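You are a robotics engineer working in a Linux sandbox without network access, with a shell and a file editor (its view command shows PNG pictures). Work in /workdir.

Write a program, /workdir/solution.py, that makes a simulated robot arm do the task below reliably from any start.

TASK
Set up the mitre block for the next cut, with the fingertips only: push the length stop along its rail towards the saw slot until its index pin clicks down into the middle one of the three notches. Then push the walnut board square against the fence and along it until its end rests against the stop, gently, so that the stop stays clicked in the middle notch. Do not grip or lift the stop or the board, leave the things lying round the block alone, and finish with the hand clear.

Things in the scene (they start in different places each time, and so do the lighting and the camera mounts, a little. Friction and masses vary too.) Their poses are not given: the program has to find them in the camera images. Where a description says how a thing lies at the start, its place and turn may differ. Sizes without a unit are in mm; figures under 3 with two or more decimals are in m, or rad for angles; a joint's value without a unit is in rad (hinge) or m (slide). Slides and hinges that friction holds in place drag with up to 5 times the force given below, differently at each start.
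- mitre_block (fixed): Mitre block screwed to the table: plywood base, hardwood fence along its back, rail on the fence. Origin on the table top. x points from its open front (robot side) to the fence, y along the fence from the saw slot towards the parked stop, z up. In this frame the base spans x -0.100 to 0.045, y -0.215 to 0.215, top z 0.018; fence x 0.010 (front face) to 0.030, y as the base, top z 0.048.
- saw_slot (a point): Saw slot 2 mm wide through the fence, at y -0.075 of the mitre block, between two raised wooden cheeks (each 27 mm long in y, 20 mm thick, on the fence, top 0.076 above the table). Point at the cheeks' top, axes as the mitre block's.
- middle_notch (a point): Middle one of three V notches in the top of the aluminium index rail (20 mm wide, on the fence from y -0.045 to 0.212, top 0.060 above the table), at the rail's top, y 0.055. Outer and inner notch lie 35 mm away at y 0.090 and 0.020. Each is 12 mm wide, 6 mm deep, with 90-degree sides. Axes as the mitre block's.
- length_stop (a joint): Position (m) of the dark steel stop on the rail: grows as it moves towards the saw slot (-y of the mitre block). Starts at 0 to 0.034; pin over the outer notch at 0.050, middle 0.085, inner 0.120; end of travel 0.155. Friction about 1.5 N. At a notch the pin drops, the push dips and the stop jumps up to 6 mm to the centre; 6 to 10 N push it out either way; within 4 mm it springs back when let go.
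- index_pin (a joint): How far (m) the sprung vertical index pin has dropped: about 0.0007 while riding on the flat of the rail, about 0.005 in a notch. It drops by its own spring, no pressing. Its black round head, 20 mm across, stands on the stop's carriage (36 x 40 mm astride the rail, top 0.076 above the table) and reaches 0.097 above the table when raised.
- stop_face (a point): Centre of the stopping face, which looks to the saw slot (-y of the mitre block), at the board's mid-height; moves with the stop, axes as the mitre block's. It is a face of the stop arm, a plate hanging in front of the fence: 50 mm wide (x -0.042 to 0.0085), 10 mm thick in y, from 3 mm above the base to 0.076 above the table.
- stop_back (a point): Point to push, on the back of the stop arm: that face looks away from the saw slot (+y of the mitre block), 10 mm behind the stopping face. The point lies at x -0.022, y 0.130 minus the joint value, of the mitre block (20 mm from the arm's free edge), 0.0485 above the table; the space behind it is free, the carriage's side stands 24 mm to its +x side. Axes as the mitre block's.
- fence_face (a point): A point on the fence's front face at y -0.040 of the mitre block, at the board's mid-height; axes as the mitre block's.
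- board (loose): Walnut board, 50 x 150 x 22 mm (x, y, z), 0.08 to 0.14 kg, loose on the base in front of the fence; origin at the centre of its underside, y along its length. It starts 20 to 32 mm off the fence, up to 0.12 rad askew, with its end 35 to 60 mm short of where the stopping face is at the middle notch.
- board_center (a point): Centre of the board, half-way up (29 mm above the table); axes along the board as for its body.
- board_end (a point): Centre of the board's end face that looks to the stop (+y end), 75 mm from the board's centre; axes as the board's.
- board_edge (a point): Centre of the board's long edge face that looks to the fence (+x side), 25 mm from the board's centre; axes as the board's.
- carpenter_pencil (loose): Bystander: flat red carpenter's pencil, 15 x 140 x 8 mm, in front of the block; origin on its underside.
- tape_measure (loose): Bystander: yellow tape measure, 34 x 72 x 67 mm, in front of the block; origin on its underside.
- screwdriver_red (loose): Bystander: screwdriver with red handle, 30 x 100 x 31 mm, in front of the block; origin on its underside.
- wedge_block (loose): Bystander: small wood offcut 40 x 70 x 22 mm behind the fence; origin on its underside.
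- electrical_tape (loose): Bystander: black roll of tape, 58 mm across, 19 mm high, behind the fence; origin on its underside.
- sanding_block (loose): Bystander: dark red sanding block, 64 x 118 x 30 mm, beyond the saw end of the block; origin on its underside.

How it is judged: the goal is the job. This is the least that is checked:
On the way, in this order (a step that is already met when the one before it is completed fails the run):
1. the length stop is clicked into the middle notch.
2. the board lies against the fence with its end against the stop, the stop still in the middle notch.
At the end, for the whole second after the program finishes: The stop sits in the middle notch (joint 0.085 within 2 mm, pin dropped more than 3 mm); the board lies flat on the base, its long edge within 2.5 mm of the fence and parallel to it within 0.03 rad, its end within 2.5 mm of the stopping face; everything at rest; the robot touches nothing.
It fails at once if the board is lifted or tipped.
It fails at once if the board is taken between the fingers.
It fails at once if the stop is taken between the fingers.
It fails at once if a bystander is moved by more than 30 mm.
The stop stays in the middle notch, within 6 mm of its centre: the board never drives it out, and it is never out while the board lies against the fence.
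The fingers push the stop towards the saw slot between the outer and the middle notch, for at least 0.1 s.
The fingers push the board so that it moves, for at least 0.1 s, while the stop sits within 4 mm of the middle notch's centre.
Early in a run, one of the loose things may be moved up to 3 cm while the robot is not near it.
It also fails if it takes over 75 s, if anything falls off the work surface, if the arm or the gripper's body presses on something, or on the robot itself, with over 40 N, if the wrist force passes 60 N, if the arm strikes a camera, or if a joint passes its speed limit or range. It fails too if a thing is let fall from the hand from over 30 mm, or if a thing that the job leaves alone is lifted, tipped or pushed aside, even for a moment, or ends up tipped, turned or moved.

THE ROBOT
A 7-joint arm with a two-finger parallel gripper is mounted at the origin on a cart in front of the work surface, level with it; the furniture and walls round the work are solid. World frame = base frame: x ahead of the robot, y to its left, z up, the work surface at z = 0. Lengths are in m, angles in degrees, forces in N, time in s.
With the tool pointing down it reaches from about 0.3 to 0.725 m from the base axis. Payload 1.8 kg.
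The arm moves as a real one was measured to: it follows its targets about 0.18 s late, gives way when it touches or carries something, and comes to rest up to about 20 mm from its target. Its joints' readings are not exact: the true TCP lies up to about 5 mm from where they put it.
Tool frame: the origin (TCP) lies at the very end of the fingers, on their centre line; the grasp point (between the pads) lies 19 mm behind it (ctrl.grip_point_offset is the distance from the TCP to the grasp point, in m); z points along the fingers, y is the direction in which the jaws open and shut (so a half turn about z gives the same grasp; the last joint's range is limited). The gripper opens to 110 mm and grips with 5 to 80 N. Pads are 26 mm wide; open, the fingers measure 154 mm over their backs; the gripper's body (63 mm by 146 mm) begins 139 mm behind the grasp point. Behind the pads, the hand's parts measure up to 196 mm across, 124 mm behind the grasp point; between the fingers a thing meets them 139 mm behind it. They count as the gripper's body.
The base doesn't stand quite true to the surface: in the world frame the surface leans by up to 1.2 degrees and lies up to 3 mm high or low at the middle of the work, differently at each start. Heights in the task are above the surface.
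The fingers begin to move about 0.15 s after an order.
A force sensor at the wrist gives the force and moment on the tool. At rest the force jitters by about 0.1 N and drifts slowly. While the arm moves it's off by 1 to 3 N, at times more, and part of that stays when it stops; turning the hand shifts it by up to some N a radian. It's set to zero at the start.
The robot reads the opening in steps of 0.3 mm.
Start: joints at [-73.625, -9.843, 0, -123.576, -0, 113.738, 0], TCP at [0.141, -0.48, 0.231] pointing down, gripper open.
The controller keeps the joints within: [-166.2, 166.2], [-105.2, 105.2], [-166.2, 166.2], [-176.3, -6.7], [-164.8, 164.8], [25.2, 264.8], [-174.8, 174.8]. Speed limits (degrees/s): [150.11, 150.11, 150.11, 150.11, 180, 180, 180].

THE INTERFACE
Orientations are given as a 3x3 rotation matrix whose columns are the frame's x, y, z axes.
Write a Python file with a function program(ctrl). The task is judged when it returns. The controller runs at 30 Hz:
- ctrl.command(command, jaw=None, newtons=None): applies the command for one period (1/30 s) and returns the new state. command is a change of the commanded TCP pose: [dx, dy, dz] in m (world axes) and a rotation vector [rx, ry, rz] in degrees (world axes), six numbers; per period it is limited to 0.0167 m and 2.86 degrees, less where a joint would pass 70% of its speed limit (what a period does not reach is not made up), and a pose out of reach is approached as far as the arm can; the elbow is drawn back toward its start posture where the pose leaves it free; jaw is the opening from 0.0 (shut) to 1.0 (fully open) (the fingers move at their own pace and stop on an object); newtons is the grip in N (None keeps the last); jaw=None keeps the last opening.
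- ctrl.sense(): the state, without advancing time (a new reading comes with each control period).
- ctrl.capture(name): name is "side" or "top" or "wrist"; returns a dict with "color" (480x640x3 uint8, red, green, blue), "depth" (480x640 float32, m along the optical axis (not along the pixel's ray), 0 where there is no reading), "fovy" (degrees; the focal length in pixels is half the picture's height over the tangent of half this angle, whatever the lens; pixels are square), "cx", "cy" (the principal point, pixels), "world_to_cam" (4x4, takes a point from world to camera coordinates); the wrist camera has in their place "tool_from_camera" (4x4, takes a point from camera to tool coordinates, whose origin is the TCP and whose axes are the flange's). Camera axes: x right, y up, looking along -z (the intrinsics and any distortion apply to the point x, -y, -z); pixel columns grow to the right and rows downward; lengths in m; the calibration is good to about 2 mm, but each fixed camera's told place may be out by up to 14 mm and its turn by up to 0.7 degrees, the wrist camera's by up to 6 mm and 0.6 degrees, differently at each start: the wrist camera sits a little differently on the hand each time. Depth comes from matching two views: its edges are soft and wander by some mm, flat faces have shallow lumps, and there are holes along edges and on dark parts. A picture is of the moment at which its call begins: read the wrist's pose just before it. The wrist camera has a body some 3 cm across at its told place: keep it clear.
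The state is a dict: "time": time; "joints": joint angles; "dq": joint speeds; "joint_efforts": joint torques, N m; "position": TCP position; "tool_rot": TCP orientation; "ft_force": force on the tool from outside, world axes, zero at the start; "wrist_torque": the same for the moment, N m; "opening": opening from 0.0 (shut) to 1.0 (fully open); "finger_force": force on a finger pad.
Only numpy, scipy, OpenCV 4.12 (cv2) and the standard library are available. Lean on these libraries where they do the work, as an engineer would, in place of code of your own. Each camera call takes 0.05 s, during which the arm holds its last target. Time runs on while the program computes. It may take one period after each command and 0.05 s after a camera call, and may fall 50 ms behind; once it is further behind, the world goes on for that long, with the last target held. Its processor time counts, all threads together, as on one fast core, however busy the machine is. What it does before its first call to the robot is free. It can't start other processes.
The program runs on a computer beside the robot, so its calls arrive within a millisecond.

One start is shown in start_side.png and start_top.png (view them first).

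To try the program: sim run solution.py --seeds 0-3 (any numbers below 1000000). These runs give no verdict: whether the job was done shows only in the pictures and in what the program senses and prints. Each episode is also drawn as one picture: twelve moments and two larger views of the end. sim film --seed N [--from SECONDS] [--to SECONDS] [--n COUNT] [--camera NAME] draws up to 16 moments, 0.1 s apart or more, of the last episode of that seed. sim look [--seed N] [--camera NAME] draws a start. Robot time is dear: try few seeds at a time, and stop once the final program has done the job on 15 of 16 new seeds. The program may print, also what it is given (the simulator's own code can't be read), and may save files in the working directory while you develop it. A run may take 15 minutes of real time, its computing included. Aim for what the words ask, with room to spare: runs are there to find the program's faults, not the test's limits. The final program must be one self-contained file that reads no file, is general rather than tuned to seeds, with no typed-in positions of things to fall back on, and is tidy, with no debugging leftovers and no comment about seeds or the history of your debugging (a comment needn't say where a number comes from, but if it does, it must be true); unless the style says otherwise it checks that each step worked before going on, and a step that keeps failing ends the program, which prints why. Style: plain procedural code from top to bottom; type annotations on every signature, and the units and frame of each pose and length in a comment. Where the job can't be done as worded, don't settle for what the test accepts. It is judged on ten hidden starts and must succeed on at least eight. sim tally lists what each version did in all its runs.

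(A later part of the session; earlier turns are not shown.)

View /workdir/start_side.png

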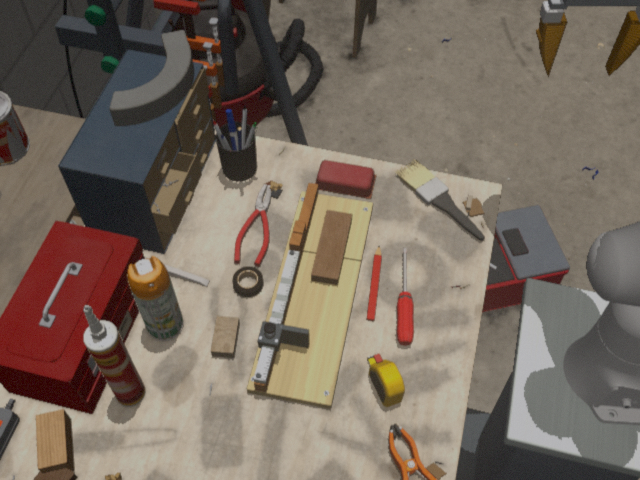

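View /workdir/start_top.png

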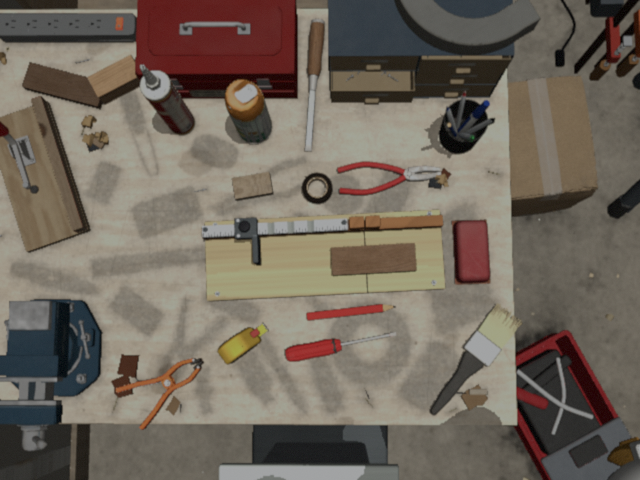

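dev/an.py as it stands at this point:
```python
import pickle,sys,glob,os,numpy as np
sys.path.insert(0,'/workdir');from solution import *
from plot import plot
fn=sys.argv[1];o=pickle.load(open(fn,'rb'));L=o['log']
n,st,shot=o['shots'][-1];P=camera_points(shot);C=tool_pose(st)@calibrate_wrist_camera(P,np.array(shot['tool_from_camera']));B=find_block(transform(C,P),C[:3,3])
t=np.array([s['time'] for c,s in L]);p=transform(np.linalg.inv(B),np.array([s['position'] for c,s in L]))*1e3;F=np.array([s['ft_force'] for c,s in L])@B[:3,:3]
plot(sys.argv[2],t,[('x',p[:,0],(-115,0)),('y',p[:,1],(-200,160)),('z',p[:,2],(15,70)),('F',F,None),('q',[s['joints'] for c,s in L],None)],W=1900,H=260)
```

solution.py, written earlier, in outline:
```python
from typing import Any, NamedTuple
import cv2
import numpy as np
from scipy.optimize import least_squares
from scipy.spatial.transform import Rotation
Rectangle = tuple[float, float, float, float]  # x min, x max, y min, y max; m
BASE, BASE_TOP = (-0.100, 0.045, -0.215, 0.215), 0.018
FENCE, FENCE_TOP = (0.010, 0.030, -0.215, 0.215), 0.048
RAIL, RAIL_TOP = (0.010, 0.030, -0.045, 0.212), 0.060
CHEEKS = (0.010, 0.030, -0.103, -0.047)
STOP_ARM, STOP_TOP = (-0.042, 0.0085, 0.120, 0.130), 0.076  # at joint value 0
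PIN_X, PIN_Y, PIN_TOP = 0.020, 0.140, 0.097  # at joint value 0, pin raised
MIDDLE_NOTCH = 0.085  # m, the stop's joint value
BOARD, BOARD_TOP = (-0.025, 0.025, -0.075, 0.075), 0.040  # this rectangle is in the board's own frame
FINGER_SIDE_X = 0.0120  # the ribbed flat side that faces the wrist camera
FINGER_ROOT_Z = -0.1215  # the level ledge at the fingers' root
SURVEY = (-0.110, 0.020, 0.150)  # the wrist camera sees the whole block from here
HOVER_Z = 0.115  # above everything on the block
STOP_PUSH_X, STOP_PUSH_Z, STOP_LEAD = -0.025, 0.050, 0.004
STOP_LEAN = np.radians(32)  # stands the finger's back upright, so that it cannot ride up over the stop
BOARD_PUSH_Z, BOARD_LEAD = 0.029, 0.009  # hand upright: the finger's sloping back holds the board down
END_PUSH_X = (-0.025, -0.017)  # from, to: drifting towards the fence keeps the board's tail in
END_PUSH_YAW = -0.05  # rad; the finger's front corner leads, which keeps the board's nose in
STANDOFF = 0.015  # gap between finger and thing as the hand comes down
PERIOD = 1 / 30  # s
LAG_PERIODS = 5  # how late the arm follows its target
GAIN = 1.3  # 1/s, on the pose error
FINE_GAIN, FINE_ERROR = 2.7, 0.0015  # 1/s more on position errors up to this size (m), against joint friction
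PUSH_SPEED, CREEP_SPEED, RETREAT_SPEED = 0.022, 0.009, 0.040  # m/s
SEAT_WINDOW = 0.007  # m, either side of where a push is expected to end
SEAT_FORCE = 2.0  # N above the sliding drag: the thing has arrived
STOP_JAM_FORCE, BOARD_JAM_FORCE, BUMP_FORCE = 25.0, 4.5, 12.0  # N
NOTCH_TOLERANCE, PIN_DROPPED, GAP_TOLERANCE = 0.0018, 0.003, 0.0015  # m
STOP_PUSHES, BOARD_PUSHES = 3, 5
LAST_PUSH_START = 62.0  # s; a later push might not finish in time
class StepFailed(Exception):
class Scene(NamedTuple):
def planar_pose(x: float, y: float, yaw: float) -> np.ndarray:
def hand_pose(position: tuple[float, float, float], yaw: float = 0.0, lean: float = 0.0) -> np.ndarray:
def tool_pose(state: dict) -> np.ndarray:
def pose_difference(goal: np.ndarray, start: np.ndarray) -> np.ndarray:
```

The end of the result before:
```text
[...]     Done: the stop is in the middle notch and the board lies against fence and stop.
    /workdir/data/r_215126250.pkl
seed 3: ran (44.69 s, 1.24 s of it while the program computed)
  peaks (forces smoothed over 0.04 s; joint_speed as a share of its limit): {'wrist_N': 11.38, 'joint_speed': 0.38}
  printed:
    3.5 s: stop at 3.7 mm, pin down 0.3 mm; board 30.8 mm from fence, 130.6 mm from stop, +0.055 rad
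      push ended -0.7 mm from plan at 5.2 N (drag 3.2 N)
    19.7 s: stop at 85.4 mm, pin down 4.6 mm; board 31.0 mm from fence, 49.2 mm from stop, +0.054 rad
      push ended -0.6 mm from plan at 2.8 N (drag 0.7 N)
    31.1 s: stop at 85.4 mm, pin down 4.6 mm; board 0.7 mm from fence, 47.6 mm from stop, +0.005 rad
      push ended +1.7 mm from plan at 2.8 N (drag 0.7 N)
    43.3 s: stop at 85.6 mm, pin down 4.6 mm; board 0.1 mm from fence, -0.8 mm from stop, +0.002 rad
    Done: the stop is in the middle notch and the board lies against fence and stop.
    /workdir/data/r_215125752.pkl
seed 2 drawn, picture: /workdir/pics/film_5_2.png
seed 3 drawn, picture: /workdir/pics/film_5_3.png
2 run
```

```bash
cd /workdir; python3 dev/an.py data/r_215126250.pkl pics/c.png; python3 dev/an.py data/r_215125752.pkl pics/d.png
```

View /workdir/pics/c.png

View /workdir/pics/d.png

View /workdir/pics/film_5_2.png

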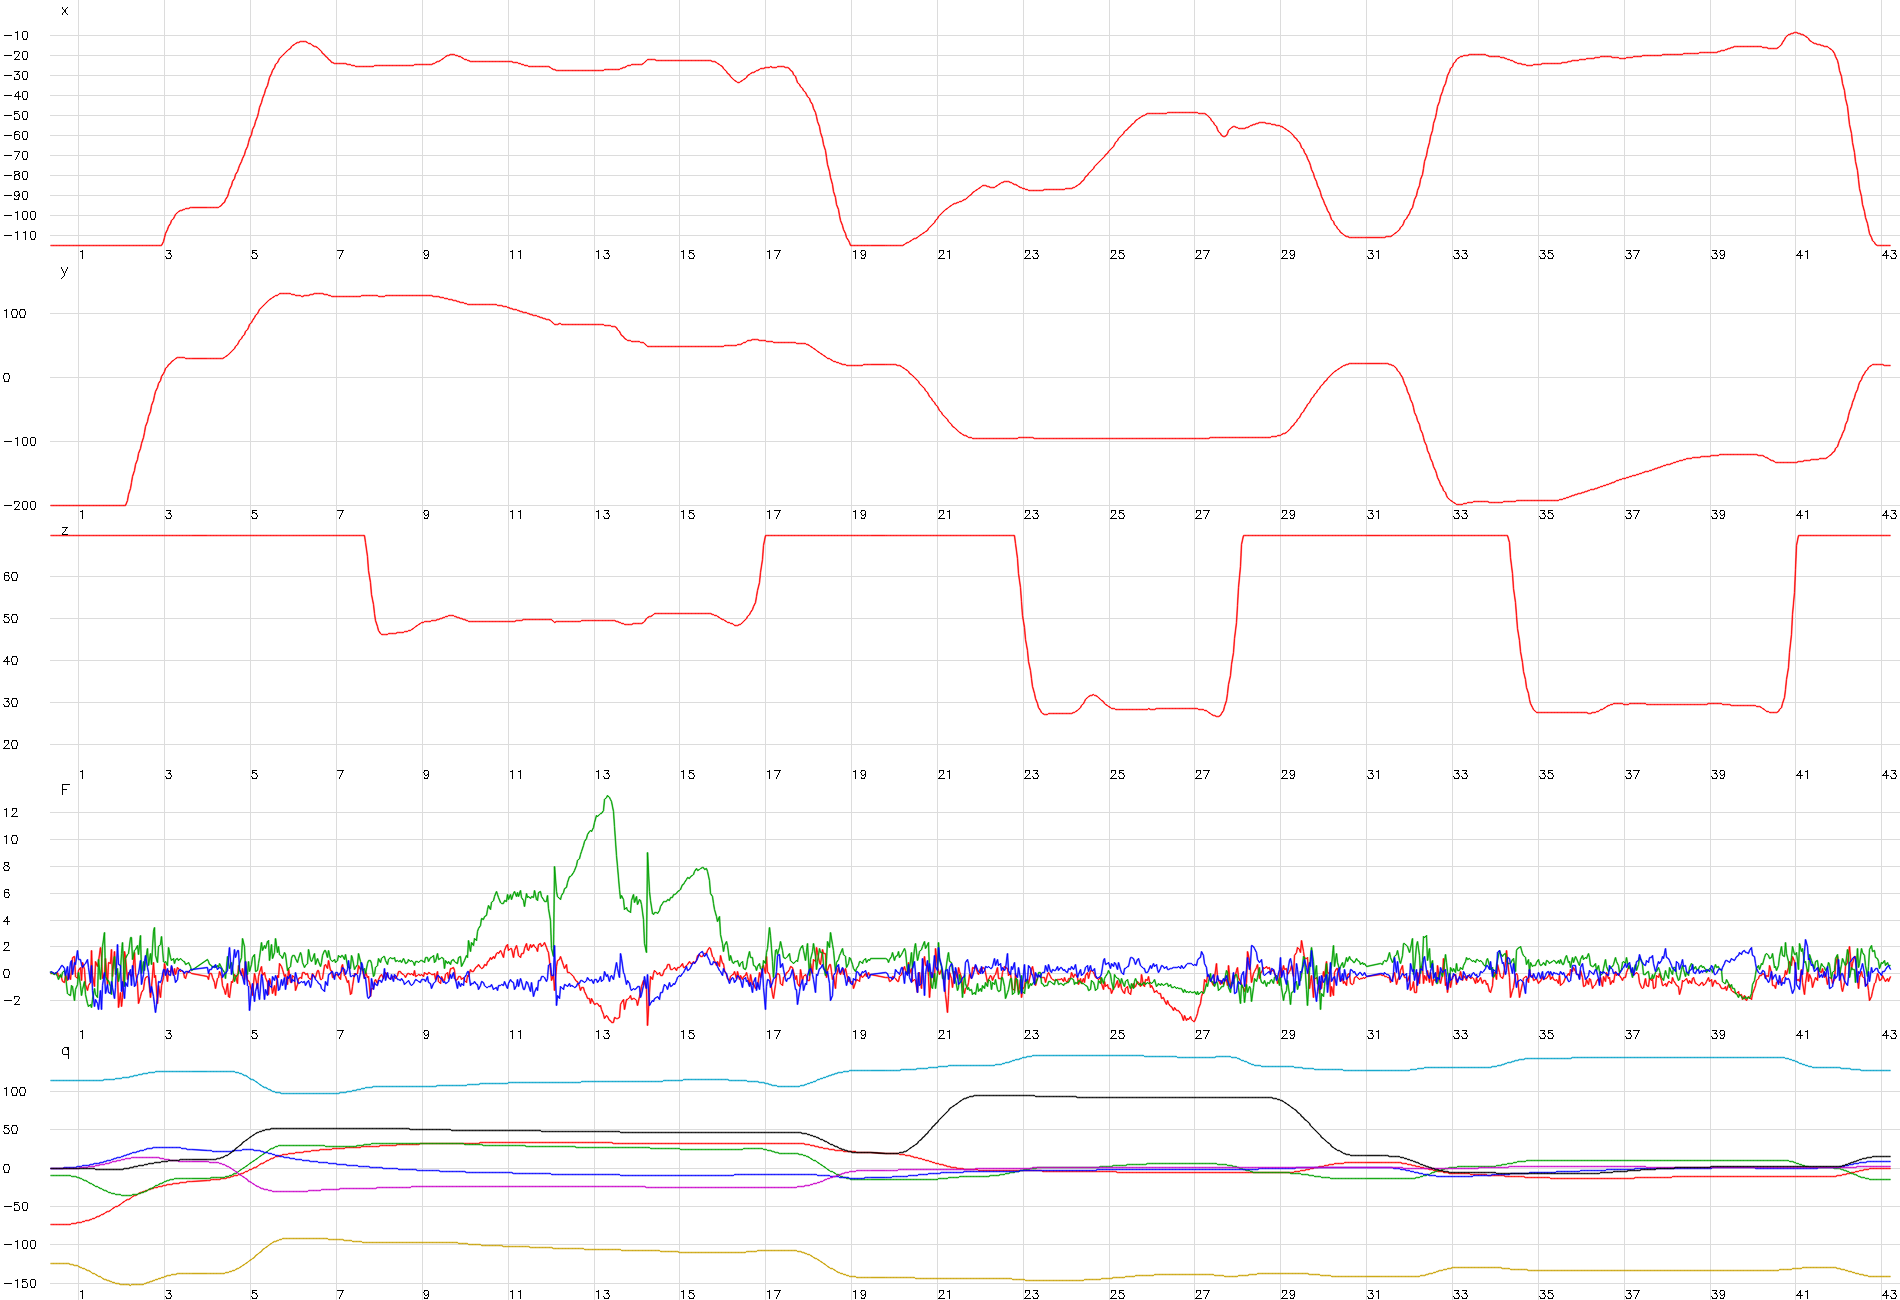

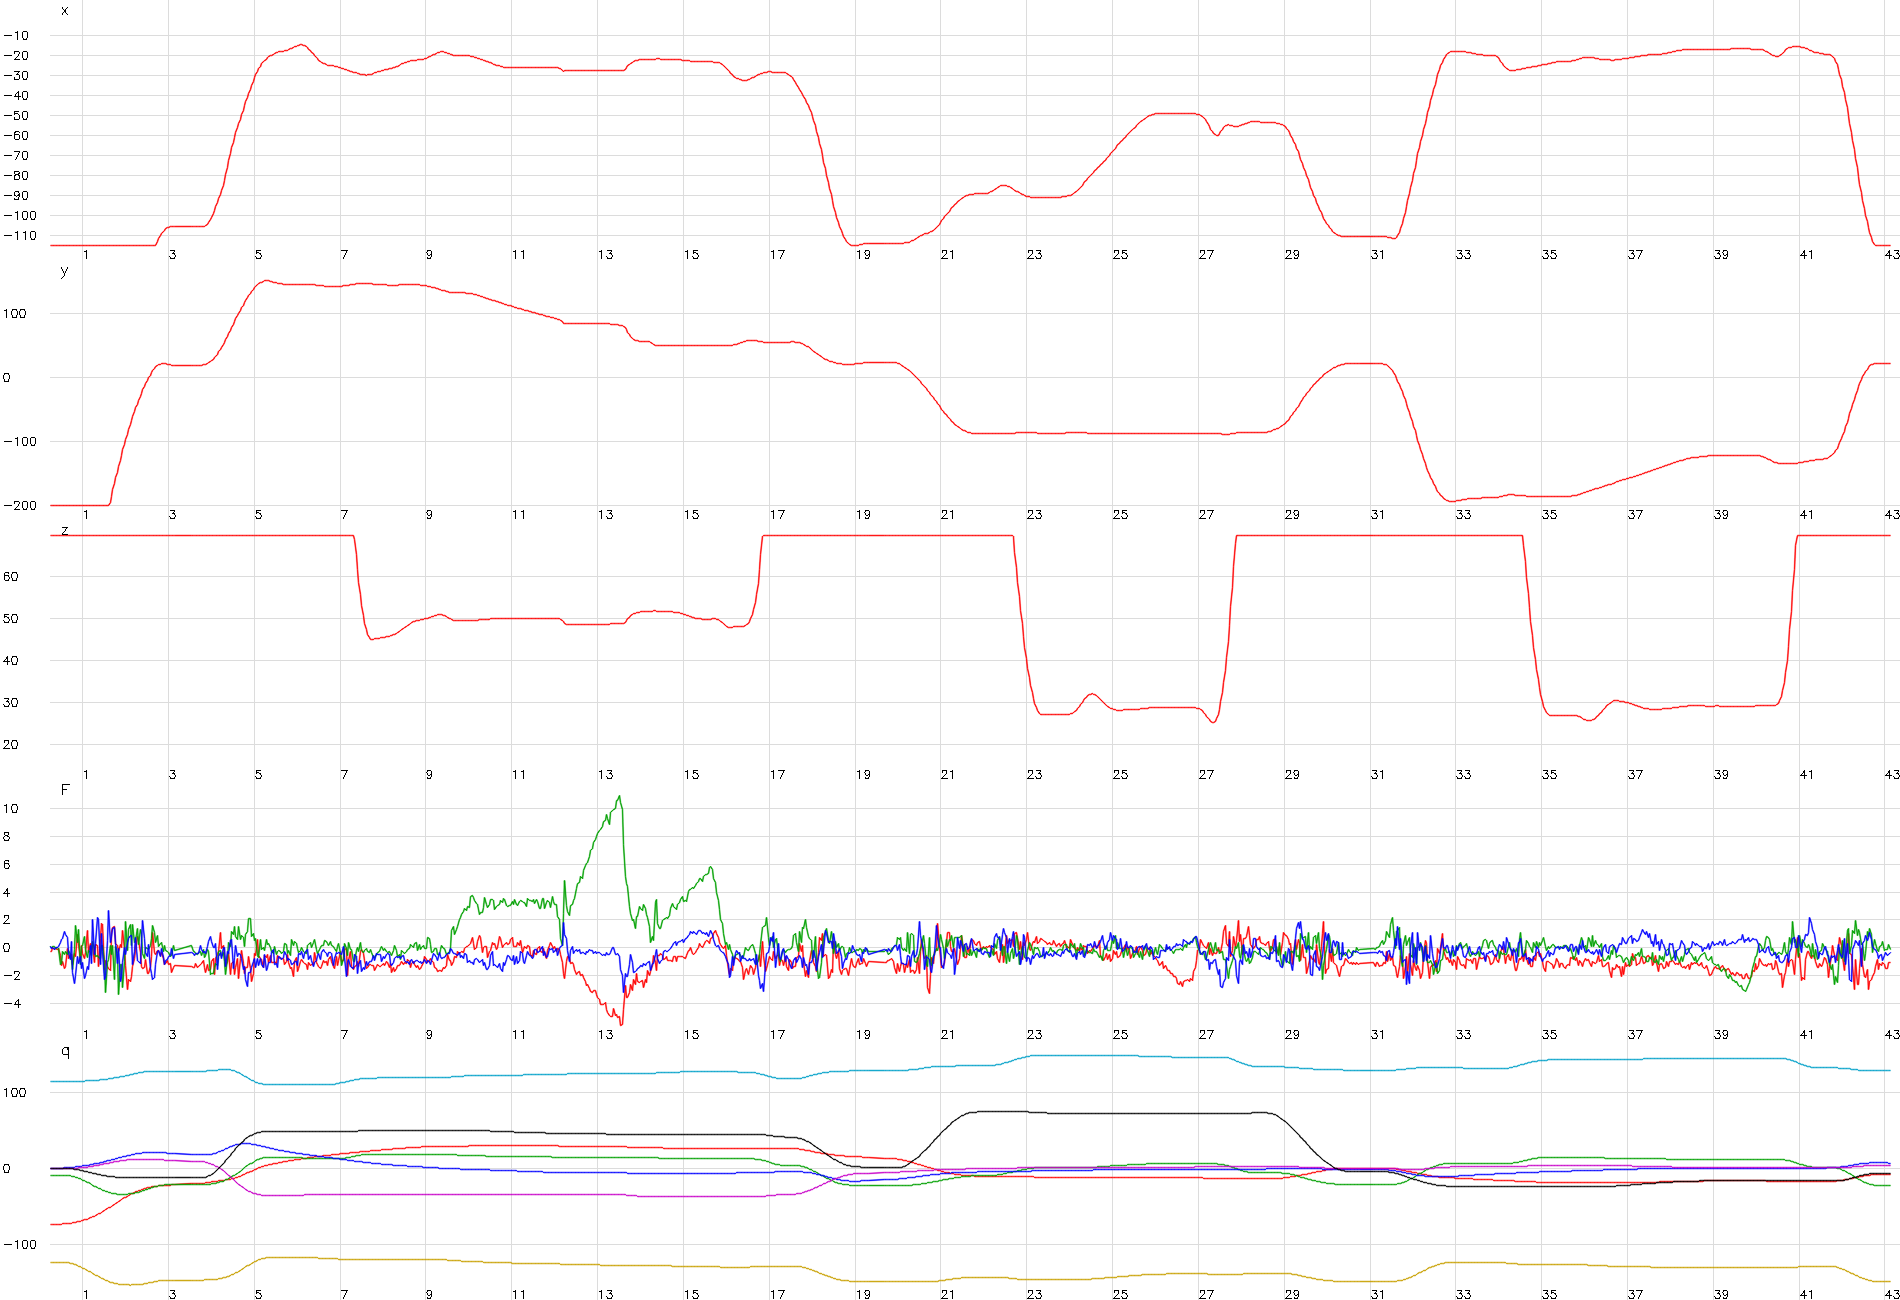

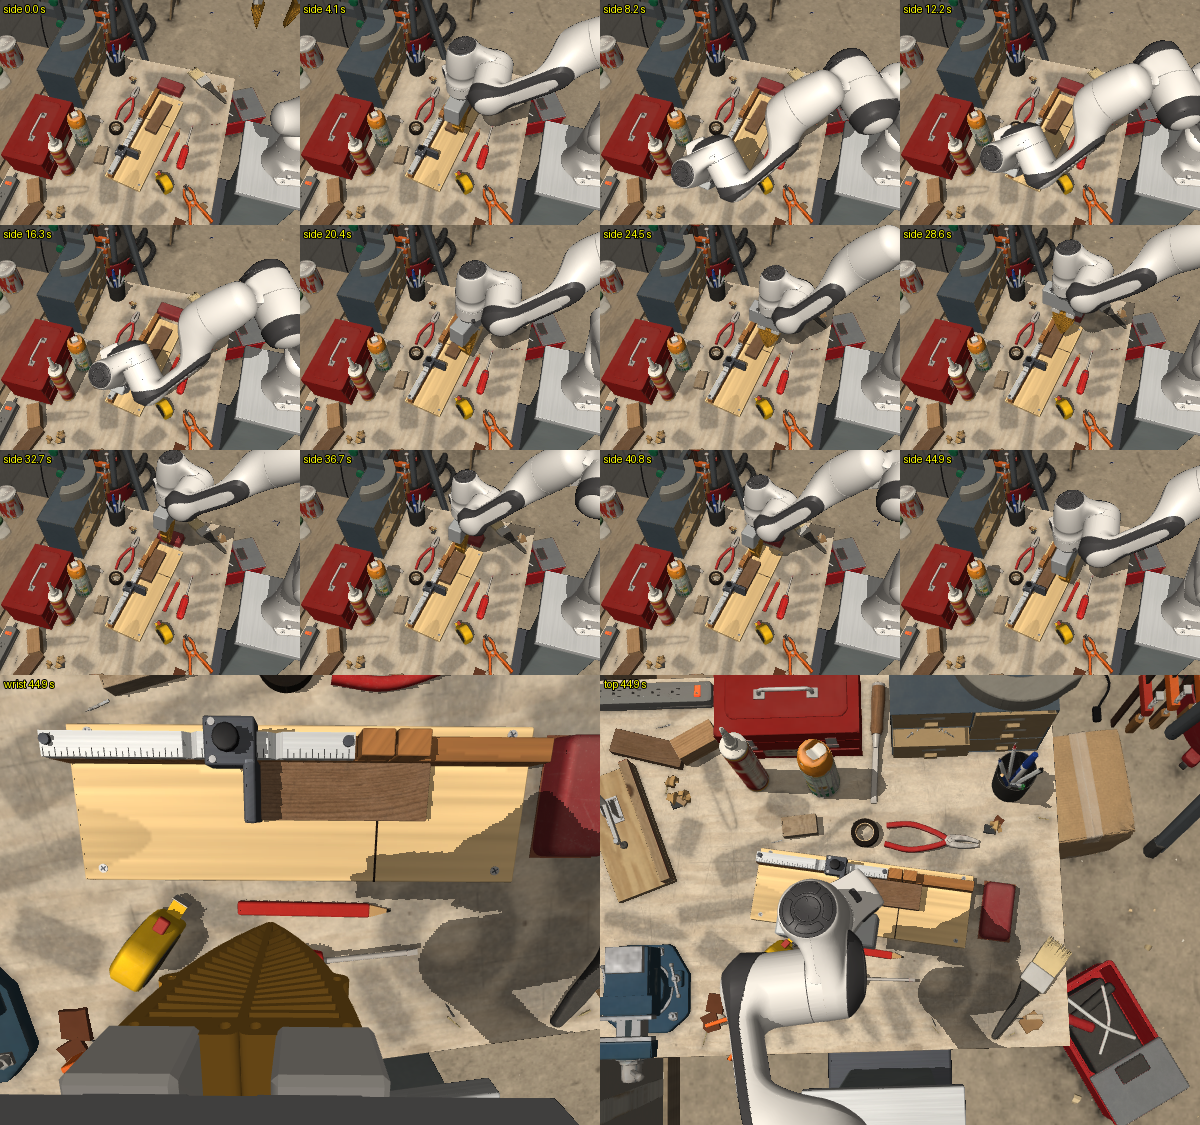

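```bash
cd /workdir; sim film --seed 2 --from 5 --to 18 --n 6 --camera top; sim film --seed 2 --from 7.5 --to 41 --n 16 --camera wrist; python3 - <<'E'
import pickle,sys,glob,numpy as np
from solution import *
for fn in sorted(glob.glob('data/r_*'))[1:]:
    o=pickle.load(open(fn,'rb'));c=o['shots'][0][2];P=transform(np.linalg.inv(c['world_to_cam']),camera_points(c));B=search_block(P);P=P.reshape(-1,3)
    P=P[(P[:,2]>0.105)&(P[:,0]>0.3)&(P[:,1]>-0.4)]
    from scipy.spatial import cKDTree
    T=cKDTree(P);H=o['shots'][1][2]['tool_from_camera']
    best=[]
    for pt in (H[:3,3],[0,0,-.3],[0,.07,-.16],[0,-.07,-.16]):
        X=np.array([transform(tool_pose(s),np.array(pt)) for c,s in o['log']]);d,i=T.query(X);k=d.argmin();best.append((round(d[k],3),round(o['log'][k][1]['time'],1),X[k].round(2)))
    print(B[:2,3].round(3),np.degrees(np.arctan2(B[1,0],B[0,0])).round(),best)
E
```

```text
picture: /workdir/pics/part_0_2.png
picture: /workdir/pics/part_1_2.png
[0.528 0.012] 10.0 [(np.float64(0.16), 46.0, array([ 0.65, -0.3 ,  0.2 ])), (np.float64(0.241), 9.6, array([0.46, 0.27, 0.3 ])), (np.float64(0.223), 42.3, array([ 0.59, -0.32,  0.21])), (np.float64(0.185), 9.8, array([0.46, 0.26, 0.14]))]
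[ 0.528 -0.036] 2.0 [(np.float64(0.175), 14.4, array([0.57, 0.12, 0.25])), (np.float64(0.237), 8.3, array([0.49, 0.27, 0.3 ])), (np.float64(0.211), 36.1, array([ 0.51, -0.28,  0.18])), (np.float64(0.174), 7.6, array([0.49, 0.26, 0.14]))]
[0.564 0.028] -10.0 [(np.float64(0.126), 9.7, array([0.64, 0.23, 0.25])), (np.float64(0.212), 9.7, array([0.58, 0.3 , 0.31])), (np.float64(0.201), 9.8, array([0.56, 0.17, 0.22])), (np.float64(0.186), 6.2, array([0.59, 0.29, 0.21]))]
```

View /workdir/pics/part_0_2.png

View /workdir/pics/part_1_2.png

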